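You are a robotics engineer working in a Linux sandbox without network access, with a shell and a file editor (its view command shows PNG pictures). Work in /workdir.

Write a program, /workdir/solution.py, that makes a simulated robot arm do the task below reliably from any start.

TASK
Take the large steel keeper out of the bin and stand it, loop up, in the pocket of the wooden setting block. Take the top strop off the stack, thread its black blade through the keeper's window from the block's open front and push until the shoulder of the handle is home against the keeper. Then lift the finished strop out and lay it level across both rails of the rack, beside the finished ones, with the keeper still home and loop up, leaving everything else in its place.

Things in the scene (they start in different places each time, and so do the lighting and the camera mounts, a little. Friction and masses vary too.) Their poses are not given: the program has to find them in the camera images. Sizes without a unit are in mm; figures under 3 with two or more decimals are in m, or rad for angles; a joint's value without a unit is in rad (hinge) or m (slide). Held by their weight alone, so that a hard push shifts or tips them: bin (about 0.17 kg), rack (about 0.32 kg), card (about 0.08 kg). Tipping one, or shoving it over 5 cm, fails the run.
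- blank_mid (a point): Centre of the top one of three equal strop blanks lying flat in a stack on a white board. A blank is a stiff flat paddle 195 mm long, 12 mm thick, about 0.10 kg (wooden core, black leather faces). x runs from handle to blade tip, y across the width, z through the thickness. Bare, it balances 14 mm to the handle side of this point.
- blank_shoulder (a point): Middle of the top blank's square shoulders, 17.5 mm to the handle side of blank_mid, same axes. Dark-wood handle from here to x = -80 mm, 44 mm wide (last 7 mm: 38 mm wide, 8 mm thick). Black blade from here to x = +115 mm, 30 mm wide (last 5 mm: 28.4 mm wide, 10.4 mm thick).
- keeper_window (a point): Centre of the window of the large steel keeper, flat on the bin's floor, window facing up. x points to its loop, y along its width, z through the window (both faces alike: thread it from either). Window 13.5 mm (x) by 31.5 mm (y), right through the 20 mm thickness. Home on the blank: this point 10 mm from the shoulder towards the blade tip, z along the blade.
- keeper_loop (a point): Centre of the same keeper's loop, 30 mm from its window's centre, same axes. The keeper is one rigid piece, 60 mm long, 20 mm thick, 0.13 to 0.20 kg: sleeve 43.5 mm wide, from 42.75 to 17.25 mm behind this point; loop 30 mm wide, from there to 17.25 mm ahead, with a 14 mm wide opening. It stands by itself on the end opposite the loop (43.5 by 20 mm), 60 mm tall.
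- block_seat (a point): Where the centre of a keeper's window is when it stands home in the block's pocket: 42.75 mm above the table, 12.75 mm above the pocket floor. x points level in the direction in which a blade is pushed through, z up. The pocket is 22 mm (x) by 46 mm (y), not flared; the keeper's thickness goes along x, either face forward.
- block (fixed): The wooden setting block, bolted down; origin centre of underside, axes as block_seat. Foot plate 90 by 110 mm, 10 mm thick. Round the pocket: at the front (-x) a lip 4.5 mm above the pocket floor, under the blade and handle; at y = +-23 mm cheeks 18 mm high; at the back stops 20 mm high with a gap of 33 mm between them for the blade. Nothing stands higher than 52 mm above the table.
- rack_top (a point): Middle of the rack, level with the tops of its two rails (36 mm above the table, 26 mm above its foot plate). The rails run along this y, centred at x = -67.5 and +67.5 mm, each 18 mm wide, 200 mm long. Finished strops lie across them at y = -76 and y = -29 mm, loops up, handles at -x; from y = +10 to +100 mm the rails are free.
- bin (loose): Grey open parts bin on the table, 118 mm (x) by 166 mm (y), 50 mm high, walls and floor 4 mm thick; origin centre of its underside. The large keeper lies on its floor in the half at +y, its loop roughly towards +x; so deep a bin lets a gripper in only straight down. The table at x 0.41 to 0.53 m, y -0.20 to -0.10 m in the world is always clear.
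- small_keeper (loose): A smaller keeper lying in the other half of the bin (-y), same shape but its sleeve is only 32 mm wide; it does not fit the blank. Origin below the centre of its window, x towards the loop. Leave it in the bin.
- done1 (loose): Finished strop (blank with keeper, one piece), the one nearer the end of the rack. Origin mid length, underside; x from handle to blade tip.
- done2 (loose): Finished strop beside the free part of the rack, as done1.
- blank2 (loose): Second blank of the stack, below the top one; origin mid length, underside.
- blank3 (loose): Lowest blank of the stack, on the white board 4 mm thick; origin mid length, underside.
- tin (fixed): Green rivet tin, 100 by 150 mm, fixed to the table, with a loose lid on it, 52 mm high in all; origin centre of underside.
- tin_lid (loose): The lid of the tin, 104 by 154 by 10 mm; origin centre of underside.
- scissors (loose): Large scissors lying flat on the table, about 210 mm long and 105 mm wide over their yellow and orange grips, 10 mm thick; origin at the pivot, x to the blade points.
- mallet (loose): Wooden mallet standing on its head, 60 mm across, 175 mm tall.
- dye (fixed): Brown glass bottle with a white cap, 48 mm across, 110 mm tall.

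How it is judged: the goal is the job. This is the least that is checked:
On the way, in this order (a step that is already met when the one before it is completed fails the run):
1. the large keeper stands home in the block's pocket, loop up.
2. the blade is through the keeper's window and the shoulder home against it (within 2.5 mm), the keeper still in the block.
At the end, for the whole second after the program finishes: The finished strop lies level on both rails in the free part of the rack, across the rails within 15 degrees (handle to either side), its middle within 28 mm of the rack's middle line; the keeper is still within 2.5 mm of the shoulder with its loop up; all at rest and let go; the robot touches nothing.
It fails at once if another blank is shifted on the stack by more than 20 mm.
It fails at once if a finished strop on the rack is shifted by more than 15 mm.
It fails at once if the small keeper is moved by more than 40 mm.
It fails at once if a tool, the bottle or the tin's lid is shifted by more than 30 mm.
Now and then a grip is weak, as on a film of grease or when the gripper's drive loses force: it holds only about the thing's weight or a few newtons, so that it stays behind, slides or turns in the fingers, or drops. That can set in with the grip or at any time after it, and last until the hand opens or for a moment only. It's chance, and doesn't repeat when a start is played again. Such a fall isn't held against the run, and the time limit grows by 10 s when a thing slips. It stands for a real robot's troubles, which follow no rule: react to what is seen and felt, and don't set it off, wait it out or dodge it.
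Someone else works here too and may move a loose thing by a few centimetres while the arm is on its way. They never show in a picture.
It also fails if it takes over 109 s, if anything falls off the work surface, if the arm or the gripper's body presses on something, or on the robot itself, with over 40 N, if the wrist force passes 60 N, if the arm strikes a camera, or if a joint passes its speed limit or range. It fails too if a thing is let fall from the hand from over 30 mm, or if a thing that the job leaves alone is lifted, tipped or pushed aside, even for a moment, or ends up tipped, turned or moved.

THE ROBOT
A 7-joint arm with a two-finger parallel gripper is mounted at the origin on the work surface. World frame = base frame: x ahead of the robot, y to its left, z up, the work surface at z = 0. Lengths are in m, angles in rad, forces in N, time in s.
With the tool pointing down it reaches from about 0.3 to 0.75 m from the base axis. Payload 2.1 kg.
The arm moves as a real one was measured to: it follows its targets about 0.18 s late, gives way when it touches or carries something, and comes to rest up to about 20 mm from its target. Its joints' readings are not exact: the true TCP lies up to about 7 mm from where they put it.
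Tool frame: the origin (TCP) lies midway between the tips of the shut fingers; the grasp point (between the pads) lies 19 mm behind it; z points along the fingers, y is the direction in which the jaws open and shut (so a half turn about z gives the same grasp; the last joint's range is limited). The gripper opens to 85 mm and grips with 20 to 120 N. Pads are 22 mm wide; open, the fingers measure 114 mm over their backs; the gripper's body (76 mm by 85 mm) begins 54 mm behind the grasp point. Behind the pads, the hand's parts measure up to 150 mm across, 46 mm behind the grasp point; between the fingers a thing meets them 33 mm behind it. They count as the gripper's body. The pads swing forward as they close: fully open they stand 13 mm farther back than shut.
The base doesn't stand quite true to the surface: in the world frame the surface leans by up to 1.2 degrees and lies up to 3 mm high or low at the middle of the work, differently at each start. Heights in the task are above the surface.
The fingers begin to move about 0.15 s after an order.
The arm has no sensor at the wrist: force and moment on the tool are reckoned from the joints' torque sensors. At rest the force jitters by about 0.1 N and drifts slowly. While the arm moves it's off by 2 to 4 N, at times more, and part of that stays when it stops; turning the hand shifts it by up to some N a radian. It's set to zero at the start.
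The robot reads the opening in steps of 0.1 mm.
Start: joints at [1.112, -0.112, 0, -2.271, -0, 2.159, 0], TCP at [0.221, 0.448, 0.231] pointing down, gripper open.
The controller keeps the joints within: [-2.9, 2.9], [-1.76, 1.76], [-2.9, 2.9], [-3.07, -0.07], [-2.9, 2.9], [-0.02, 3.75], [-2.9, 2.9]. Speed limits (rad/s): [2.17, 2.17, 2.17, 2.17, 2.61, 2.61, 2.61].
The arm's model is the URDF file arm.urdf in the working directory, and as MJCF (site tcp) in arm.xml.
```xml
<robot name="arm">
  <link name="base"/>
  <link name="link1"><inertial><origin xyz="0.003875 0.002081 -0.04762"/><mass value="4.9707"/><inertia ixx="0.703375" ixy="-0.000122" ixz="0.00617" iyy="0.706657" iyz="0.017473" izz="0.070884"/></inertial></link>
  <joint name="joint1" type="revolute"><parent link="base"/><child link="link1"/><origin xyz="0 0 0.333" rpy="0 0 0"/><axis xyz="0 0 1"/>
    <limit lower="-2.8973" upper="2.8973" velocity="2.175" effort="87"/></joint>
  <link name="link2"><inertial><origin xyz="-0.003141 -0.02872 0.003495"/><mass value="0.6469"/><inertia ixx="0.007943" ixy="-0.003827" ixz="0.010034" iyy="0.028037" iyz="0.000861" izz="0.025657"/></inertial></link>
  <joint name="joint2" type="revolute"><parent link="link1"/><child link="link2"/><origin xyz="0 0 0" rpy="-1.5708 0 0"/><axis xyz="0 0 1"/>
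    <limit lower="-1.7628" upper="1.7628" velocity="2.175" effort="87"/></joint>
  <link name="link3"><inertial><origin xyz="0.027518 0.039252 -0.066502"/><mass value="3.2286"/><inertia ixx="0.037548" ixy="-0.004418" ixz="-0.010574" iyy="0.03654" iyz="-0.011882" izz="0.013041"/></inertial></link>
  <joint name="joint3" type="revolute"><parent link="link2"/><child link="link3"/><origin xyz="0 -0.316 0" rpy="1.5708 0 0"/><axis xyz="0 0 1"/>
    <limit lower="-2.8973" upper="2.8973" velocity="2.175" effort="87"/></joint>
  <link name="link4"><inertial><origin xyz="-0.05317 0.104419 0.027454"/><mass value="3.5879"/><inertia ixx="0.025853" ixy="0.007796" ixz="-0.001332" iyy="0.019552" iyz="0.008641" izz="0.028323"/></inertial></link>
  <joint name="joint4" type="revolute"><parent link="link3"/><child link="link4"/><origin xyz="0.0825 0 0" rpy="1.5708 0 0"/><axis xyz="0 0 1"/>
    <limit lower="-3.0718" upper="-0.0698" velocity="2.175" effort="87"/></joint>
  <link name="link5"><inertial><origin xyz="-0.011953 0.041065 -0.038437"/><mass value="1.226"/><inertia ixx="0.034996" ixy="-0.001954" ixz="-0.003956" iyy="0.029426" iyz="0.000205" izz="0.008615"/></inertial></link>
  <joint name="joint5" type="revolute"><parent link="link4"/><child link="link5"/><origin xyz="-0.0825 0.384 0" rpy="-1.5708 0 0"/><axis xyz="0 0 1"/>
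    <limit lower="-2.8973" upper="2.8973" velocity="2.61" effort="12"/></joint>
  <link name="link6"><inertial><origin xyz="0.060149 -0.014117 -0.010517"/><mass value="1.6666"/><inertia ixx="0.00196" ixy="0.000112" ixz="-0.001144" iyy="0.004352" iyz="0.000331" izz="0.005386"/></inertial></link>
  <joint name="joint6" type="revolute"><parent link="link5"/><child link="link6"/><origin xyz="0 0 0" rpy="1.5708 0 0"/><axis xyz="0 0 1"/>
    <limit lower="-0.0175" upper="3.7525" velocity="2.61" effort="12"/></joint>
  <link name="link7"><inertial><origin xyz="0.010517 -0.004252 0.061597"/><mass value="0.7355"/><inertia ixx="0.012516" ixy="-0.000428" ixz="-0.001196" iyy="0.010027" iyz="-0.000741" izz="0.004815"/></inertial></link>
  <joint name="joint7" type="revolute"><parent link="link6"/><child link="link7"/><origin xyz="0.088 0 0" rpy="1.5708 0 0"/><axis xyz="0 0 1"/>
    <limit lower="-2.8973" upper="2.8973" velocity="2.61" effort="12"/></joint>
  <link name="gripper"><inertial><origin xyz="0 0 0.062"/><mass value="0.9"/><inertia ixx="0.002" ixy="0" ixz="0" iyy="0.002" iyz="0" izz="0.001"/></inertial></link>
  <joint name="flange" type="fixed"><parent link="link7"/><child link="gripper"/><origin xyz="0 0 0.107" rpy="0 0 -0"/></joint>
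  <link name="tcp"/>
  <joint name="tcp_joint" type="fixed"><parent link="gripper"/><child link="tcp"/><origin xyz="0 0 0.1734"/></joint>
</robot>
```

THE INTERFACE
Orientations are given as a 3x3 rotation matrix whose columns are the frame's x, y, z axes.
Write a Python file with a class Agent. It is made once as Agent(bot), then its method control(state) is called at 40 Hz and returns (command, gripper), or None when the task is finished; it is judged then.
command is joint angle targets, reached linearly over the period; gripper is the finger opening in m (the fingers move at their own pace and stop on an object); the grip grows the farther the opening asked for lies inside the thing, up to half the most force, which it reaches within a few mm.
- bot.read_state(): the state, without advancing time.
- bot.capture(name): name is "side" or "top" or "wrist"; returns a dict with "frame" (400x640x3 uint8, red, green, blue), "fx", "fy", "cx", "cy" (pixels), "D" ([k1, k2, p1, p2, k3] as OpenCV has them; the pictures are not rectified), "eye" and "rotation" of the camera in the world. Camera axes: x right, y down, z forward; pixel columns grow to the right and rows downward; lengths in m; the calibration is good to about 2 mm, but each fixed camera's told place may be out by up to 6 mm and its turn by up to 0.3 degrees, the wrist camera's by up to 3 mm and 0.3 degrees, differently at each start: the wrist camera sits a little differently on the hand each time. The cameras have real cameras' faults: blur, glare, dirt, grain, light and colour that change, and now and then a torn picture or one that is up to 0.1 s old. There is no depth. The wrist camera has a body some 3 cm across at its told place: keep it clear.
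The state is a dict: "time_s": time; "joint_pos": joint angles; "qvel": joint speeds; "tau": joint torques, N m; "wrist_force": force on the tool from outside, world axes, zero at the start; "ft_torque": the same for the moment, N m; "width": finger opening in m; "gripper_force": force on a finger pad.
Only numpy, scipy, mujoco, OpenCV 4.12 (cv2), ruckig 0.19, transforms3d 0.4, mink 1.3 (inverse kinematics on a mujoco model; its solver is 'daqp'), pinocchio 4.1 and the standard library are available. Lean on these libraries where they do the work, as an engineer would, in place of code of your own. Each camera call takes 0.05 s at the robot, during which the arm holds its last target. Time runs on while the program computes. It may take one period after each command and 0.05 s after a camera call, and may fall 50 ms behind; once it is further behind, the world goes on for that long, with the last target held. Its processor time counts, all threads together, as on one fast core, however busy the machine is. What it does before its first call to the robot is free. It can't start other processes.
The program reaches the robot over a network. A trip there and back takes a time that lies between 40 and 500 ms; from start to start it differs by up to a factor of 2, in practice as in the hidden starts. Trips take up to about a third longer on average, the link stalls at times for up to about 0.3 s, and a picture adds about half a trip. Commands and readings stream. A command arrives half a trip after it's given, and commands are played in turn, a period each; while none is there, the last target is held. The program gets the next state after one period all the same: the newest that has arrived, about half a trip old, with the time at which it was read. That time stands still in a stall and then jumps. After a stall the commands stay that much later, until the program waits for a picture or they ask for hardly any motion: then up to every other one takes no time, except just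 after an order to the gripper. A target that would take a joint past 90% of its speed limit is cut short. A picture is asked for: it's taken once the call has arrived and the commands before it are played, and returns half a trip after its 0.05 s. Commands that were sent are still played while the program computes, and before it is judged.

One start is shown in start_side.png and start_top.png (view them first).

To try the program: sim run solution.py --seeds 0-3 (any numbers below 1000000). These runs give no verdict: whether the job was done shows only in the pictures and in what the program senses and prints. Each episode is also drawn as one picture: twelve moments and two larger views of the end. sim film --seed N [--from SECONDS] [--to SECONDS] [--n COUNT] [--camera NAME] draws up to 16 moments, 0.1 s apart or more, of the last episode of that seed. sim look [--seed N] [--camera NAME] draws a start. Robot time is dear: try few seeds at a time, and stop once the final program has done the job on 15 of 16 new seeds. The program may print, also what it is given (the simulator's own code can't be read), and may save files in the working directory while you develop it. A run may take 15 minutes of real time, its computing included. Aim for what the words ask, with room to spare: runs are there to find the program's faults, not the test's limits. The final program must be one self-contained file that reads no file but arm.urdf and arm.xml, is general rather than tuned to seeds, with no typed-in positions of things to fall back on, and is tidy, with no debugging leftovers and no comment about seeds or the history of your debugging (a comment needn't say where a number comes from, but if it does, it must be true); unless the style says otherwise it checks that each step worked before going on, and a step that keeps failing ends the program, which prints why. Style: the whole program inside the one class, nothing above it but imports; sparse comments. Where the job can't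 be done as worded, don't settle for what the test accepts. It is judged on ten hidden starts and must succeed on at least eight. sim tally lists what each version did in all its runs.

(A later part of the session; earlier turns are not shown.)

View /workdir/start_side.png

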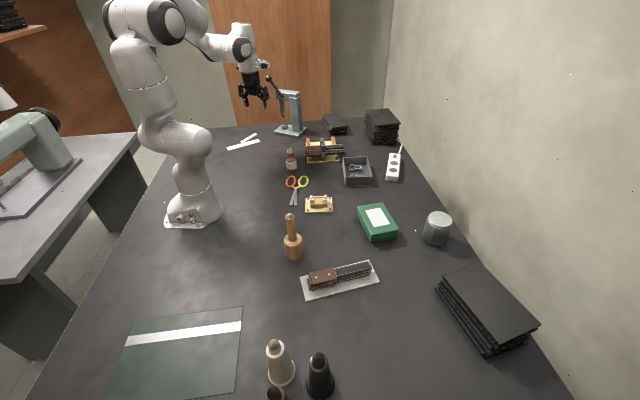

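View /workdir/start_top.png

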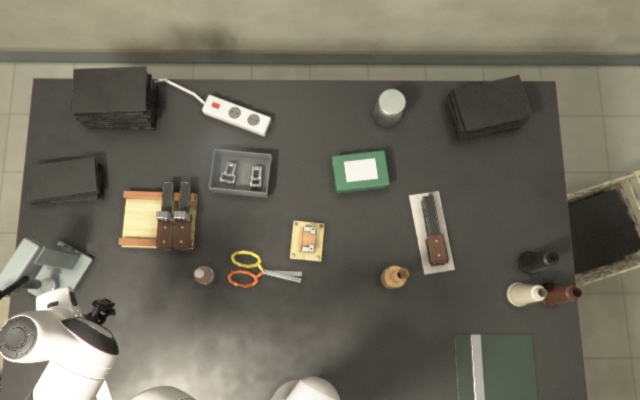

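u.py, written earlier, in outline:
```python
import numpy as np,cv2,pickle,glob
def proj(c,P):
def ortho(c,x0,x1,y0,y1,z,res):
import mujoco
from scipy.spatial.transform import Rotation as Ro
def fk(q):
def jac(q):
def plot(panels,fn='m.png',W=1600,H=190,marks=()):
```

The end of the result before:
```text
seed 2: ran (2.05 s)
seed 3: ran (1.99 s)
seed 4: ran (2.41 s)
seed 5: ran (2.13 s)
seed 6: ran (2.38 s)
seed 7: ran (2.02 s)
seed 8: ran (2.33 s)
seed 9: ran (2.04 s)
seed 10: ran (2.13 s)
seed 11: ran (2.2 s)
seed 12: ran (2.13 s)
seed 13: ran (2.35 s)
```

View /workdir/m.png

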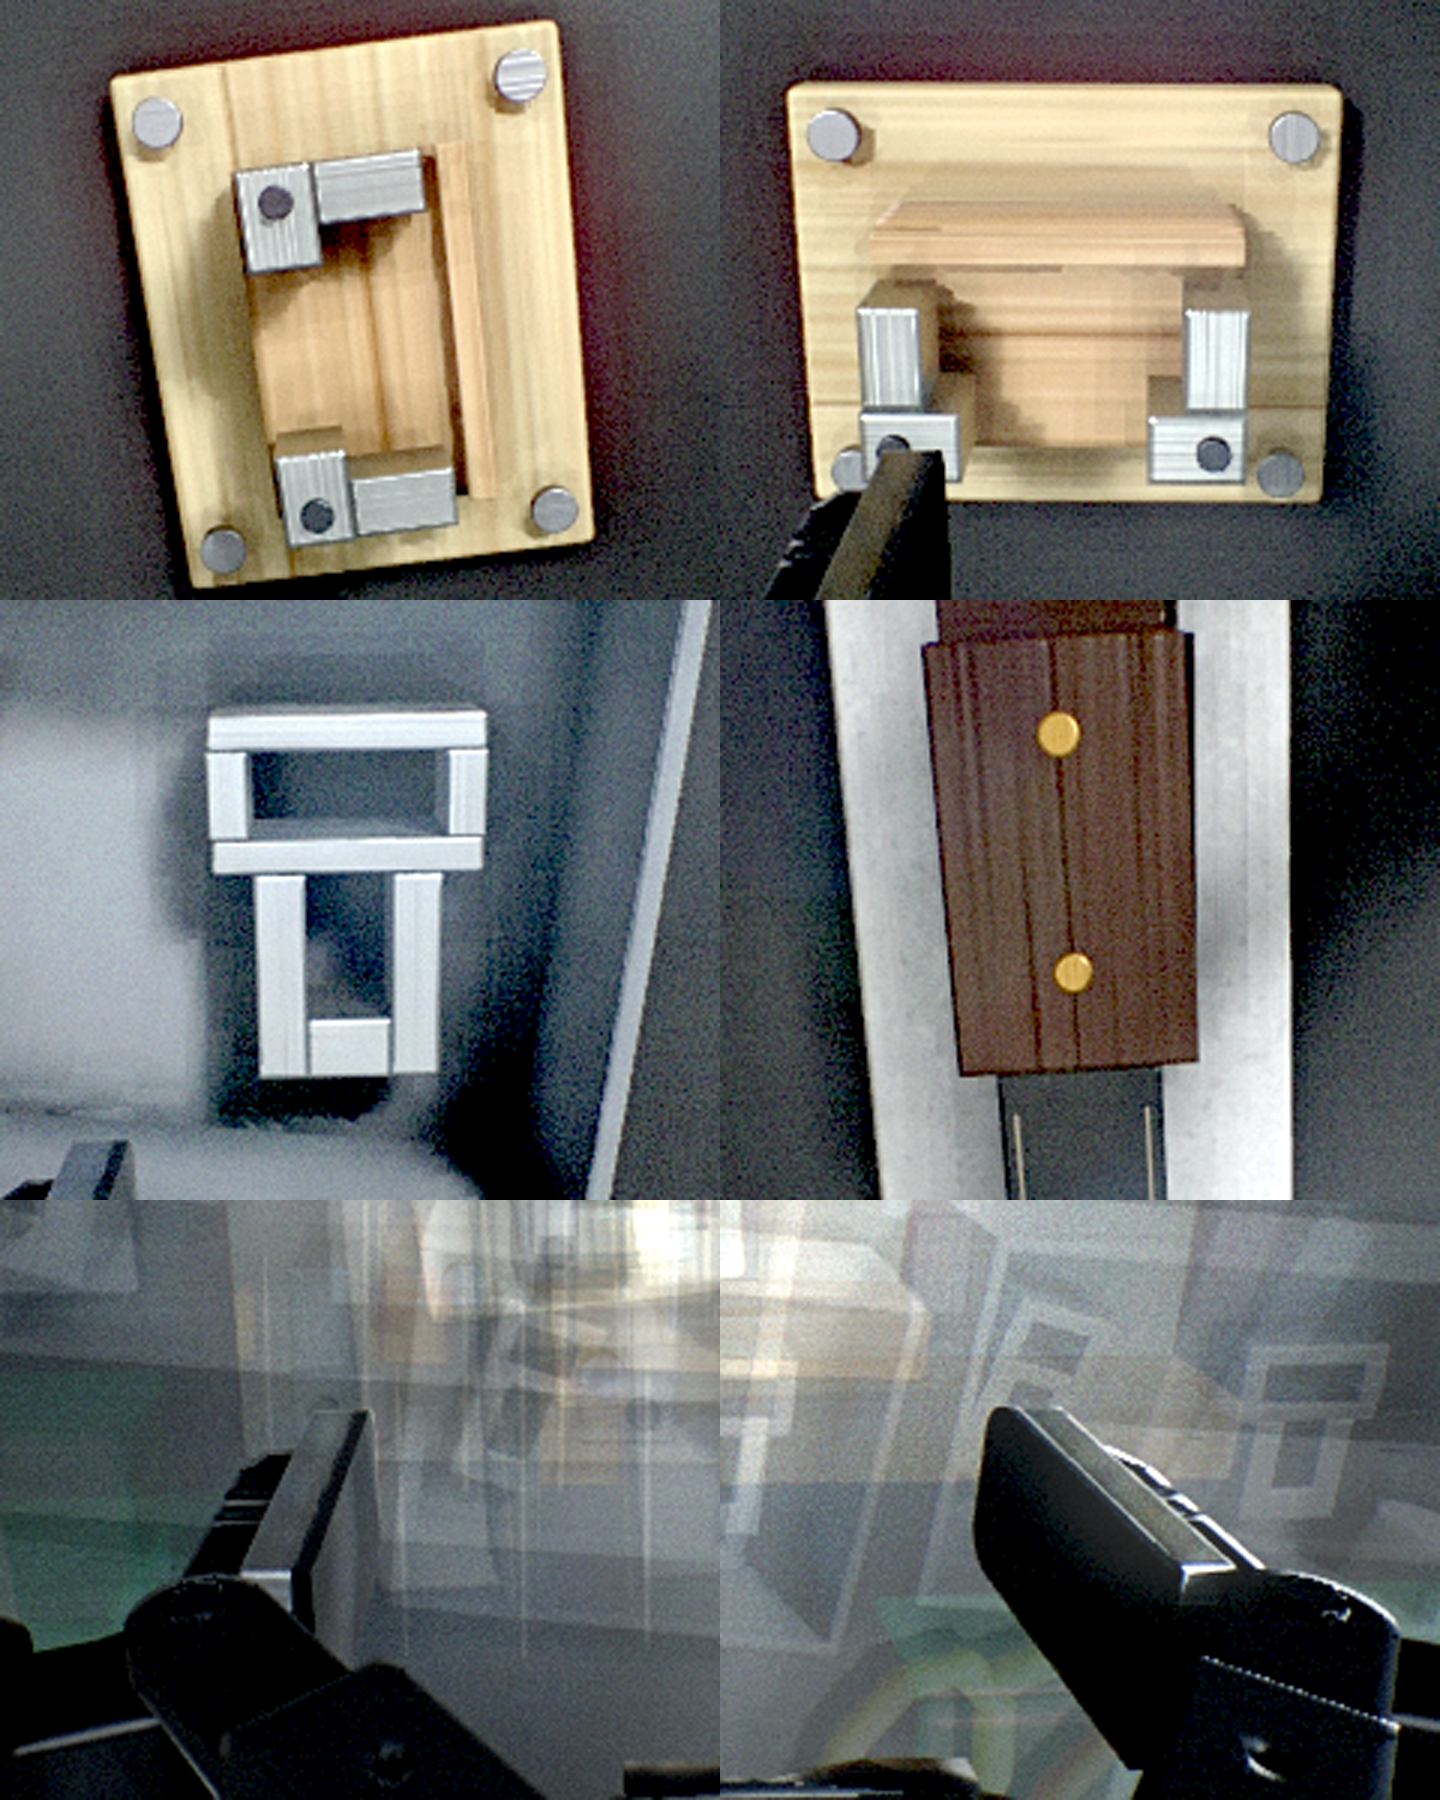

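```bash
cd /workdir; mkdir -p src; cat > src/0head.py <<'E'
from collections import deque
from types import SimpleNamespace

import cv2
import mink
import mujoco
import numpy as np
import ruckig
from scipy.spatial.transform import Rotation


class Agent:
    """Seats the keeper, threads a blank through it and racks the strop. Poses are 4x4 matrices."""

E
cat > src/3vision.py <<'E'
    # ---- geometry ----

    @staticmethod
    def pose(x=0.0, y=0.0, z=0.0, yaw=0.0, pitch=0.0, roll=0.0):
        out = np.eye(4)
        out[:3, :3] = Rotation.from_euler("ZYX", [yaw, pitch, roll]).as_matrix()
        out[:3, 3] = x, y, z
        return out

    @staticmethod
    def twist(vector):
        out = np.eye(4)
        out[:3, :3] = cv2.Rodrigues(np.array(vector[3:], float))[0]
        out[:3, 3] = vector[:3]
        return out

    @staticmethod
    def between(a, b):
        """Shift and rotation vector that lead from a to b, in a's axes."""
        step = np.linalg.inv(a) @ b
        return np.r_[step[:3, 3], Rotation.from_matrix(step[:3, :3]).as_rotvec()]

    @staticmethod
    def apply(pose, points):
        return np.asarray(points) @ pose[:3, :3].T + pose[:3, 3]

    @staticmethod
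    def heading(pose):
        return np.arctan2(pose[1, 0], pose[0, 0])

    @staticmethod
    def shape(outlines, boxes, spacing=2.0):
        """Edge points with tangents, and the boxes that hide them; given in mm."""
        points, tangents = [], []
        for line in outlines:
            line = np.array(line, float)
            for a, b in zip(line, line[1:]):
                length = np.linalg.norm(b - a)
                n = max(1, int(length / spacing))
                points += [a + (b - a) * (i + 0.5) / n for i in range(n)]
                tangents += [(b - a) / length] * n
        return SimpleNamespace(points=np.array(points) / 1000, tangents=np.array(tangents),
                               boxes=np.reshape(boxes, (-1, 3, 2)) / 1000)

    def build_shapes(self):
        def rect(x0, x1, y0, y1, z):
            return [(x0, y0, z), (x1, y0, z), (x1, y1, z), (x0, y1, z), (x0, y0, z)]

        def top(box):
            return rect(*box[:4], box[5])

        def disc(x, y, z, r):
            return [(x + r * np.cos(a), y + r * np.sin(a), z) for a in np.linspace(0, 2 * np.pi, 17)]

        def pair(x0, x1, y0, y1, z0, z1):
            return [(x0, x1, y0, y1, z0, z1), (x0, x1, -y1, -y0, z0, z1)]

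        def keeper_face(z):
            half = [(-12.75, 21.75), (12.75, 21.75), (12.75, 15), (47.25, 15)]
            rim = half + [(x, -y) for x, y in half[::-1]] + half[:1]
            return [[(x, y, z) for x, y in rim], rect(-6.75, 6.75, -15.75, 15.75, z), rect(12.75, 37.25, -7, 7, z)]

        keeper = [(-12.75, 12.75, -21.75, 21.75, -10, 10), (12.75, 47.25, -15, 15, -10, 10)]
        posts = pair(-8, 11, 23, 33, 10, 48.5) + pair(11, 23, 16.5, 33, 10, 50.5)
        rails = [(x - 9, x + 9, -100, 100, -26, 0) for x in (-67.5, 67.5)]
        blank = [(-73, 0, -22, 22, -6, 6), (0, 115, -15, 15, -6, 6), (-80, -73, -19, 19, -4, 4)]
        handle = [top(blank[0]), disc(-58, 0, 6.5, 3.5), disc(-18, 0, 6.5, 3.5)]
        return SimpleNamespace(
            keeper=self.shape(keeper_face(10), keeper, 1.5),
            plate=self.shape([rect(-45, 45, -55, 55, 10)], []),
            block=self.shape([rect(-45, 45, -55, 55, 10)] + [top(b) for b in posts]
                             + [disc(x, y, 12, 5) for x in (-36, 36) for y in (-46, 46)],
                             posts + [(-16, 23, -33, 33, 10, 30)]),
            bin=self.shape([rect(-58, 58, -82, 82, 50)], [], 3),
            board=self.shape([rect(-115, 115, -45, 45, 4)], [], 3),
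            blank=self.shape(handle + [rect(0, 110, -15, 15, 6)[:4]], blank),
            rack=self.shape([[(a, 0, 0), (a, 100, 0), (b, 100, 0), (b, 0, 0)] for a, b, *_ in rails], rails),
            loaded_rack=self.shape([[(a, -7, 0), (a, 100, 0), (b, 100, 0), (b, -7, 0)] for a, b, *_ in rails]
                                   + [rect(-94, -17.5, -98, -7, 12)], []))

    # ---- vision ----

    @staticmethod
    def project(view, points):
        local = (points - view.pose[:3, 3]) @ view.pose[:3, :3]
        flat = local[..., :2] / np.maximum(local[..., 2:], 0.01)
        x, y = flat[..., 0], flat[..., 1]
        k1, k2, p1, p2, k3 = view.distortion
        r2 = np.minimum(x * x + y * y, 1.5)
        gain = 1 + r2 * (k1 + r2 * (k2 + r2 * k3)) + 2 * (p1 * y + p2 * x)
        return np.stack([x * gain + p2 * r2, y * gain + p1 * r2], -1) * view.focal + view.centre

    def search(self, view, shape, guess, reach, turns, cell=0.001):
        """Best match of a shape's edges, slid and turned in the xy plane of the guess."""
        rim = int(np.linalg.norm(shape.points[:, :2], axis=1).max() / cell) + 2
        nx, ny = (np.broadcast_to(reach, 2) / cell).astype(int)
        x, y = np.meshgrid(np.arange(-nx - rim, nx + rim + 1) * cell, np.arange(-ny - rim, ny + rim + 1) * cell)
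        grid = self.apply(guess, np.stack([x, y, np.full_like(x, shape.points[:, 2].mean())], -1))
        plan = cv2.remap(view.log, self.project(view, grid).astype(np.float32), None, cv2.INTER_LINEAR,
                         borderMode=cv2.BORDER_REPLICATE)
        gx, gy = cv2.Sobel(plan, -1, 1, 0), cv2.Sobel(plan, -1, 0, 1)
        xx, yy, xy = (np.einsum("ijk,ijk->ij", a, b) for a, b in ((gx, gx), (gy, gy), (gx, gy)))
        field = np.dstack([xx - yy, 2 * xy]) / (xx + yy + 0.5 + 3 * np.median(xx + yy))[..., None]
        best = -1.0, guess
        for turn in turns:
            spin = self.pose(yaw=turn)
            at = np.rint(self.apply(spin, shape.points)[:, :2] / cell).astype(int) + rim
            tx, ty, _ = self.apply(spin, shape.tangents).T
            template = np.zeros((2 * rim + 1, 2 * rim + 1, 2), np.float32)
            np.add.at(template, (at[:, 1], at[:, 0]), np.c_[ty * ty - tx * tx, -2 * tx * ty] / len(at))
            _, score, _, (i, j) = cv2.minMaxLoc(cv2.matchTemplate(field, template, cv2.TM_CCORR))
            if score > best[0]:
                best = score, guess @ self.pose((i - nx) * cell, (j - ny) * cell, yaw=turn)
        return best[1], best[0]

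    def hidden(self, view, points, solids):
        out = np.zeros(len(points), bool)
        for boxes, pose in solids:
            back = np.linalg.inv(pose)
            start = self.apply(back, points)
            ray = self.apply(back, view.pose[:3, 3]) - start + 1e-12
            hits = (boxes[:, None] - start[..., None]) / ray[..., None]
            enter, leave = hits.min(3).max(2), hits.max(3).min(2)
            out |= (np.minimum(leave, 1) - np.maximum(enter, 0) > 0.005).any(0)
        return out

    def fit(self, view, shape, guess, spread, solids=(), windows=(8, 4, 2.5, 2)):
        """Pull a pose onto the picture's edges; also returns the share of edge points that agree."""
        spread, state, share = np.array(spread, float), np.zeros(6), 0.0
        world = self.apply(guess, shape.points)
        pixels = self.project(view, world)
        seen = ((pixels > 5) & (pixels < np.array(view.image.shape[1::-1]) - 6)).all(1)
        seen &= ~self.hidden(view, world, [(shape.boxes, guess), *view.solids, *solids])
        if seen.sum() < max(15, 0.15 * len(seen)):
            return guess, share
        points, tangents = shape.points[seen], shape.tangents[seen]
        rows = np.arange(len(points))

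        def place(change, local=points):
            return self.project(view, self.apply(guess @ self.twist(change * spread), local))

        for window in windows:
            pixels = place(state)
            along = place(state, points + 1e-4 * tangents) - pixels
            along /= np.linalg.norm(along, axis=1, keepdims=True) + 1e-12
            normal = along[:, ::-1] * (1, -1)
            steps = np.arange(-window - 2, window + 2.1, 0.5)
            probes = pixels[:, None] + steps[:, None] * normal[:, None]
            profile = sum(cv2.remap(view.image, (probes + k * along[:, None]).astype(np.float32), None,
                                    cv2.INTER_CUBIC, borderMode=cv2.BORDER_REPLICATE) for k in (-1.5, 0, 1.5)) / 3
            slope = np.linalg.norm(profile[:, 2:] - profile[:, :-2], axis=2)
            left, mid, right, steps = slope[:, :-2], slope[:, 1:-1], slope[:, 2:], steps[2:-2]
            merit = np.sqrt(mid) * (mid >= np.maximum(left, right)) * np.exp(-0.7 * (steps / window) ** 2)
            pick = rows, merit.argmax(1)
            shift = 0.25 * (left - right)[pick] / np.minimum((left - 2 * mid + right)[pick], -1e-6)
            edges = pixels + (steps[pick[1]] + shift.clip(-0.5, 0.5))[:, None] * normal
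            floor = 1.0 + 0.04 * profile.mean((1, 2))
            trust = (merit[pick] > 0) * mid[pick] ** 2 / (mid[pick] ** 2 + floor ** 2)
            slopes = np.stack([((place(state + 0.01 * e) - pixels) * normal).sum(1) * 100 for e in np.eye(6)], 1)
            for _ in range(5):
                miss = ((edges - place(state)) * normal).sum(1)
                weight = 0.5 * trust / (1 + (miss / (0.3 * window)) ** 2)
                state = state + np.linalg.solve(slopes.T * weight @ slopes + np.eye(6),
                                                slopes.T @ (weight * miss) - state)
            share = np.mean((abs(miss) < 1) & (trust > 0.5))
        return guess @ self.twist(state * spread), share

E
cat > v.py <<'E'
from u import *
import time
from types import SimpleNamespace as NS
exec(open('src/0head.py').read()+open('src/3vision.py').read())
A=Agent();S=A.build_shapes();cv2.setNumThreads(1)
def mk(c):
    T=np.eye(4);T[:3,:3]=c['rotation'];T[:3,3]=c['eye'];im=cv2.GaussianBlur(c['frame'].astype('f4'),(0,0),.7)
    return NS(pose=T,image=im,log=np.log(im+6),focal=np.array([c['fx'],c['fy']]),centre=np.array([c['cx'],c['cy']]),distortion=c['D'],solids=[])
def draw(im,v,sh,T,k=1,col=(0,0,255)):
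    for p in (A.project(v,A.apply(T,sh.points))+.5)*k-.5: cv2.circle(im,tuple(np.rint(p).clip(-9999,9999).astype(int)),int(k>1),col,-1)
def show(T): return np.r_[T[:3,3]*1e3,Ro.from_matrix(T[:3,:3]).as_euler('ZYX',degrees=True)].round(2)
E
cat > t1.py <<'E'
from v import *
out=[]
for f in sorted(glob.glob('d/start*')):
    c=pickle.load(open(f,'rb'))['top'];v=mk(c);im=c['frame'][...,::-1].copy();t=time.process_time();s=''
    for n,z,y in (('plate',0,-np.pi/2),('bin',0,0),('board',0,0),('loaded_rack',.036,0)):
        T,sc=A.search(v,getattr(S,n),A.pose(.55,0,z),(.22,.52),y+np.arange(-.45,.46,.05),.003);draw(im,v,getattr(S,n),T);s+=f'{show(T)[[0,1,3]].round()} {sc:.2f}  '
    print(s,round(time.process_time()-t,2));out.append(im[120:320,80:540])
out.append(out[0]*0)
cv2.imwrite('m.png',np.vstack([np.hstack(out[i:i+3]) for i in range(0,15,3)]))
l,p=pickle.load(open('d/e1.pkl','rb'));out=[]
for i,a,b,g in [(8,'plate','block',A.pose(.515,.02,0,-1.45)),(9,'plate','block',A.pose(.515,.02,0,-1.45)),(10,'plate','block',A.pose(.515,.02,0,-1.45)),(4,'keeper','keeper',A.pose(.68,-.12,.014)),(3,'keeper','keeper',A.pose(.68,-.12,.014)),(6,'blank','blank',A.pose(.53,-.38,.034)),(5,'blank','blank',A.pose(.53,-.38,.034)),(1,'rack','rack',A.pose(.55,.39,.036)),(2,'rack','rack',A.pose(.55,.39,.036))]:
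    v=mk(p[i]);t=time.process_time();T,sc=A.search(v,getattr(S,a),g,.04,np.arange(-.3,.31,.04),.0015);t1=time.process_time();T,q=A.fit(v,getattr(S,b),T,[.005]*3+[.02,.02,.05]);print(b,show(T),sc,q,t1-t,time.process_time()-t1)
    im=cv2.resize(bright(p[i]['frame']),None,fx=3,fy=3,interpolation=cv2.INTER_CUBIC);draw(im,v,getattr(S,b),T,3);c=A.project(v,A.apply(T,getattr(S,b).points.mean(0)-(b=='blank')*np.array([.03,0,0])))*3
    out.append(cv2.getRectSubPix(im,(660,620),tuple(c.round())))
cv2.imwrite('m2.png',np.vstack([np.hstack(out[i:i+3]) for i in range(0,9,3)]))
E
python t1.py
```

View /workdir/m.png

View /workdir/m2.png

```text
[466.  24. -84.] 0.89  [640. 186.  -0.] 0.70  [ 490. -381.    3.] 0.87  [505. 390.  -0.] 0.41   0.45
[481. -21. -99.] 0.83  [658. 171.  -0.] 0.68  [ 523. -384.  -11.] 0.89  [517. 408.   6.] 0.38   0.4
[454. -30. -87.] 0.88  [ 646. -174.   -3.] 0.85  [ 484. -396.   -0.] 0.84  [514. 378.  -6.] 0.46   0.4
[469. -21. -96.] 0.89  [658. 174.  -0.] 0.82  [ 517. -387.   -9.] 0.90  [505. 399.  -3.] 0.45   0.41
[481.   6. -93.] 0.88  [ 640. -186.    3.] 0.69  [484. 402.  -6.] 0.75  [ 496. -393.   -6.] 0.45   0.41
[481. -12. -96.] 0.89  [643. 162.   3.] 0.63  [ 502. -393.   -0.] 0.84  [538. 390.  -6.] 0.46   0.41
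[469. -24. -93.] 0.86  [655. 165.   6.] 0.60  [511. 381.   9.] 0.86  [ 547. -393.   -3.] 0.46   0.43
[475.   9. -93.] 0.88  [634. 174.  -3.] 0.84  [ 496. -387.   -6.] 0.90  [520. 390.   6.] 0.57   0.43
[463.  12. -84.] 0.91  [646. 162.  -0.] 0.83  [487. 387.  -6.] 0.91  [ 523. -396.   -0.] 0.39   0.44
[493. -21. -84.] 0.83  [661. 162.  -6.] 0.74  [490. 390. -11.] 0.61  [ 541. -381.    6.] 0.37   0.42
[487. -27. -96.] 0.91  [652. 162.  -6.] 0.77  [ 502. -396.   -3.] 0.90  [520. 402.   6.] 0.43   0.42
[445. -12. -99.] 0.73  [646. 174.   3.] 0.72  [517. 390.  -0.] 0.75  [655.  93.   3.] 0.29   0.42
[460.  15. -96.] 0.91  [637. 171.  -6.] 0.83  [ 505. -393.   -0.] 0.77  [529. 402.  -3.] 0.52   0.42
[490.  12. -93.] 0.88  [649. 174.   3.] 0.74  [ 490. -384.    9.] 0.84  [535. 408.  -6.] 0.44   0.42
block [477.47   7.35   0.47 -81.75  -4.2   -0.07] 0.9588847160339355 0.824468085106383 0.029082142000000033 0.009824022999999293
block [476.25  12.24  -0.3  -81.56  -0.69  -0.74] 0.917273759841919 0.773224043715847 0.027540580000000148 0.009086983999999632
block [473.47   6.88  -0.09 -81.48  -2.53  -0.77] 0.5807274580001831 0.767379679144385 0.027812540999999413 0.009143523000000542
keeper [ 643.97 -141.48   12.73    0.18    0.2    -0.28] 0.8665279150009155 0.7773279352226721 0.02273292799999993 0.007166963000000415
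keeper [ 643.96 -142.39   12.54    0.12   -0.04   -0.21] 0.8972592949867249 0.9595141700404858 0.021983467999999284 0.006961173000000542
blank [ 491.59 -401.82   38.57    1.96    2.18   -0.02] 0.5077686905860901 0.6190476190476191 0.041539526000000215 0.007414211999999587
blank [ 490.75 -403.67   39.41    1.78    1.37   -0.09] 0.5498408079147339 0.676 0.04050121600000001 0.0072448030000007435
rack [515.87 375.52  38.62  -0.83  -0.37  -0.29] 0.8085601329803467 0.9678899082568807 0.04705135800000004 0.006498201999999509
rack [515.31 376.55  37.12  -0.65  -0.    -0.22] 0.7340263724327087 0.6834862385321101 0.0462765979999995 0.006591971999999835
```

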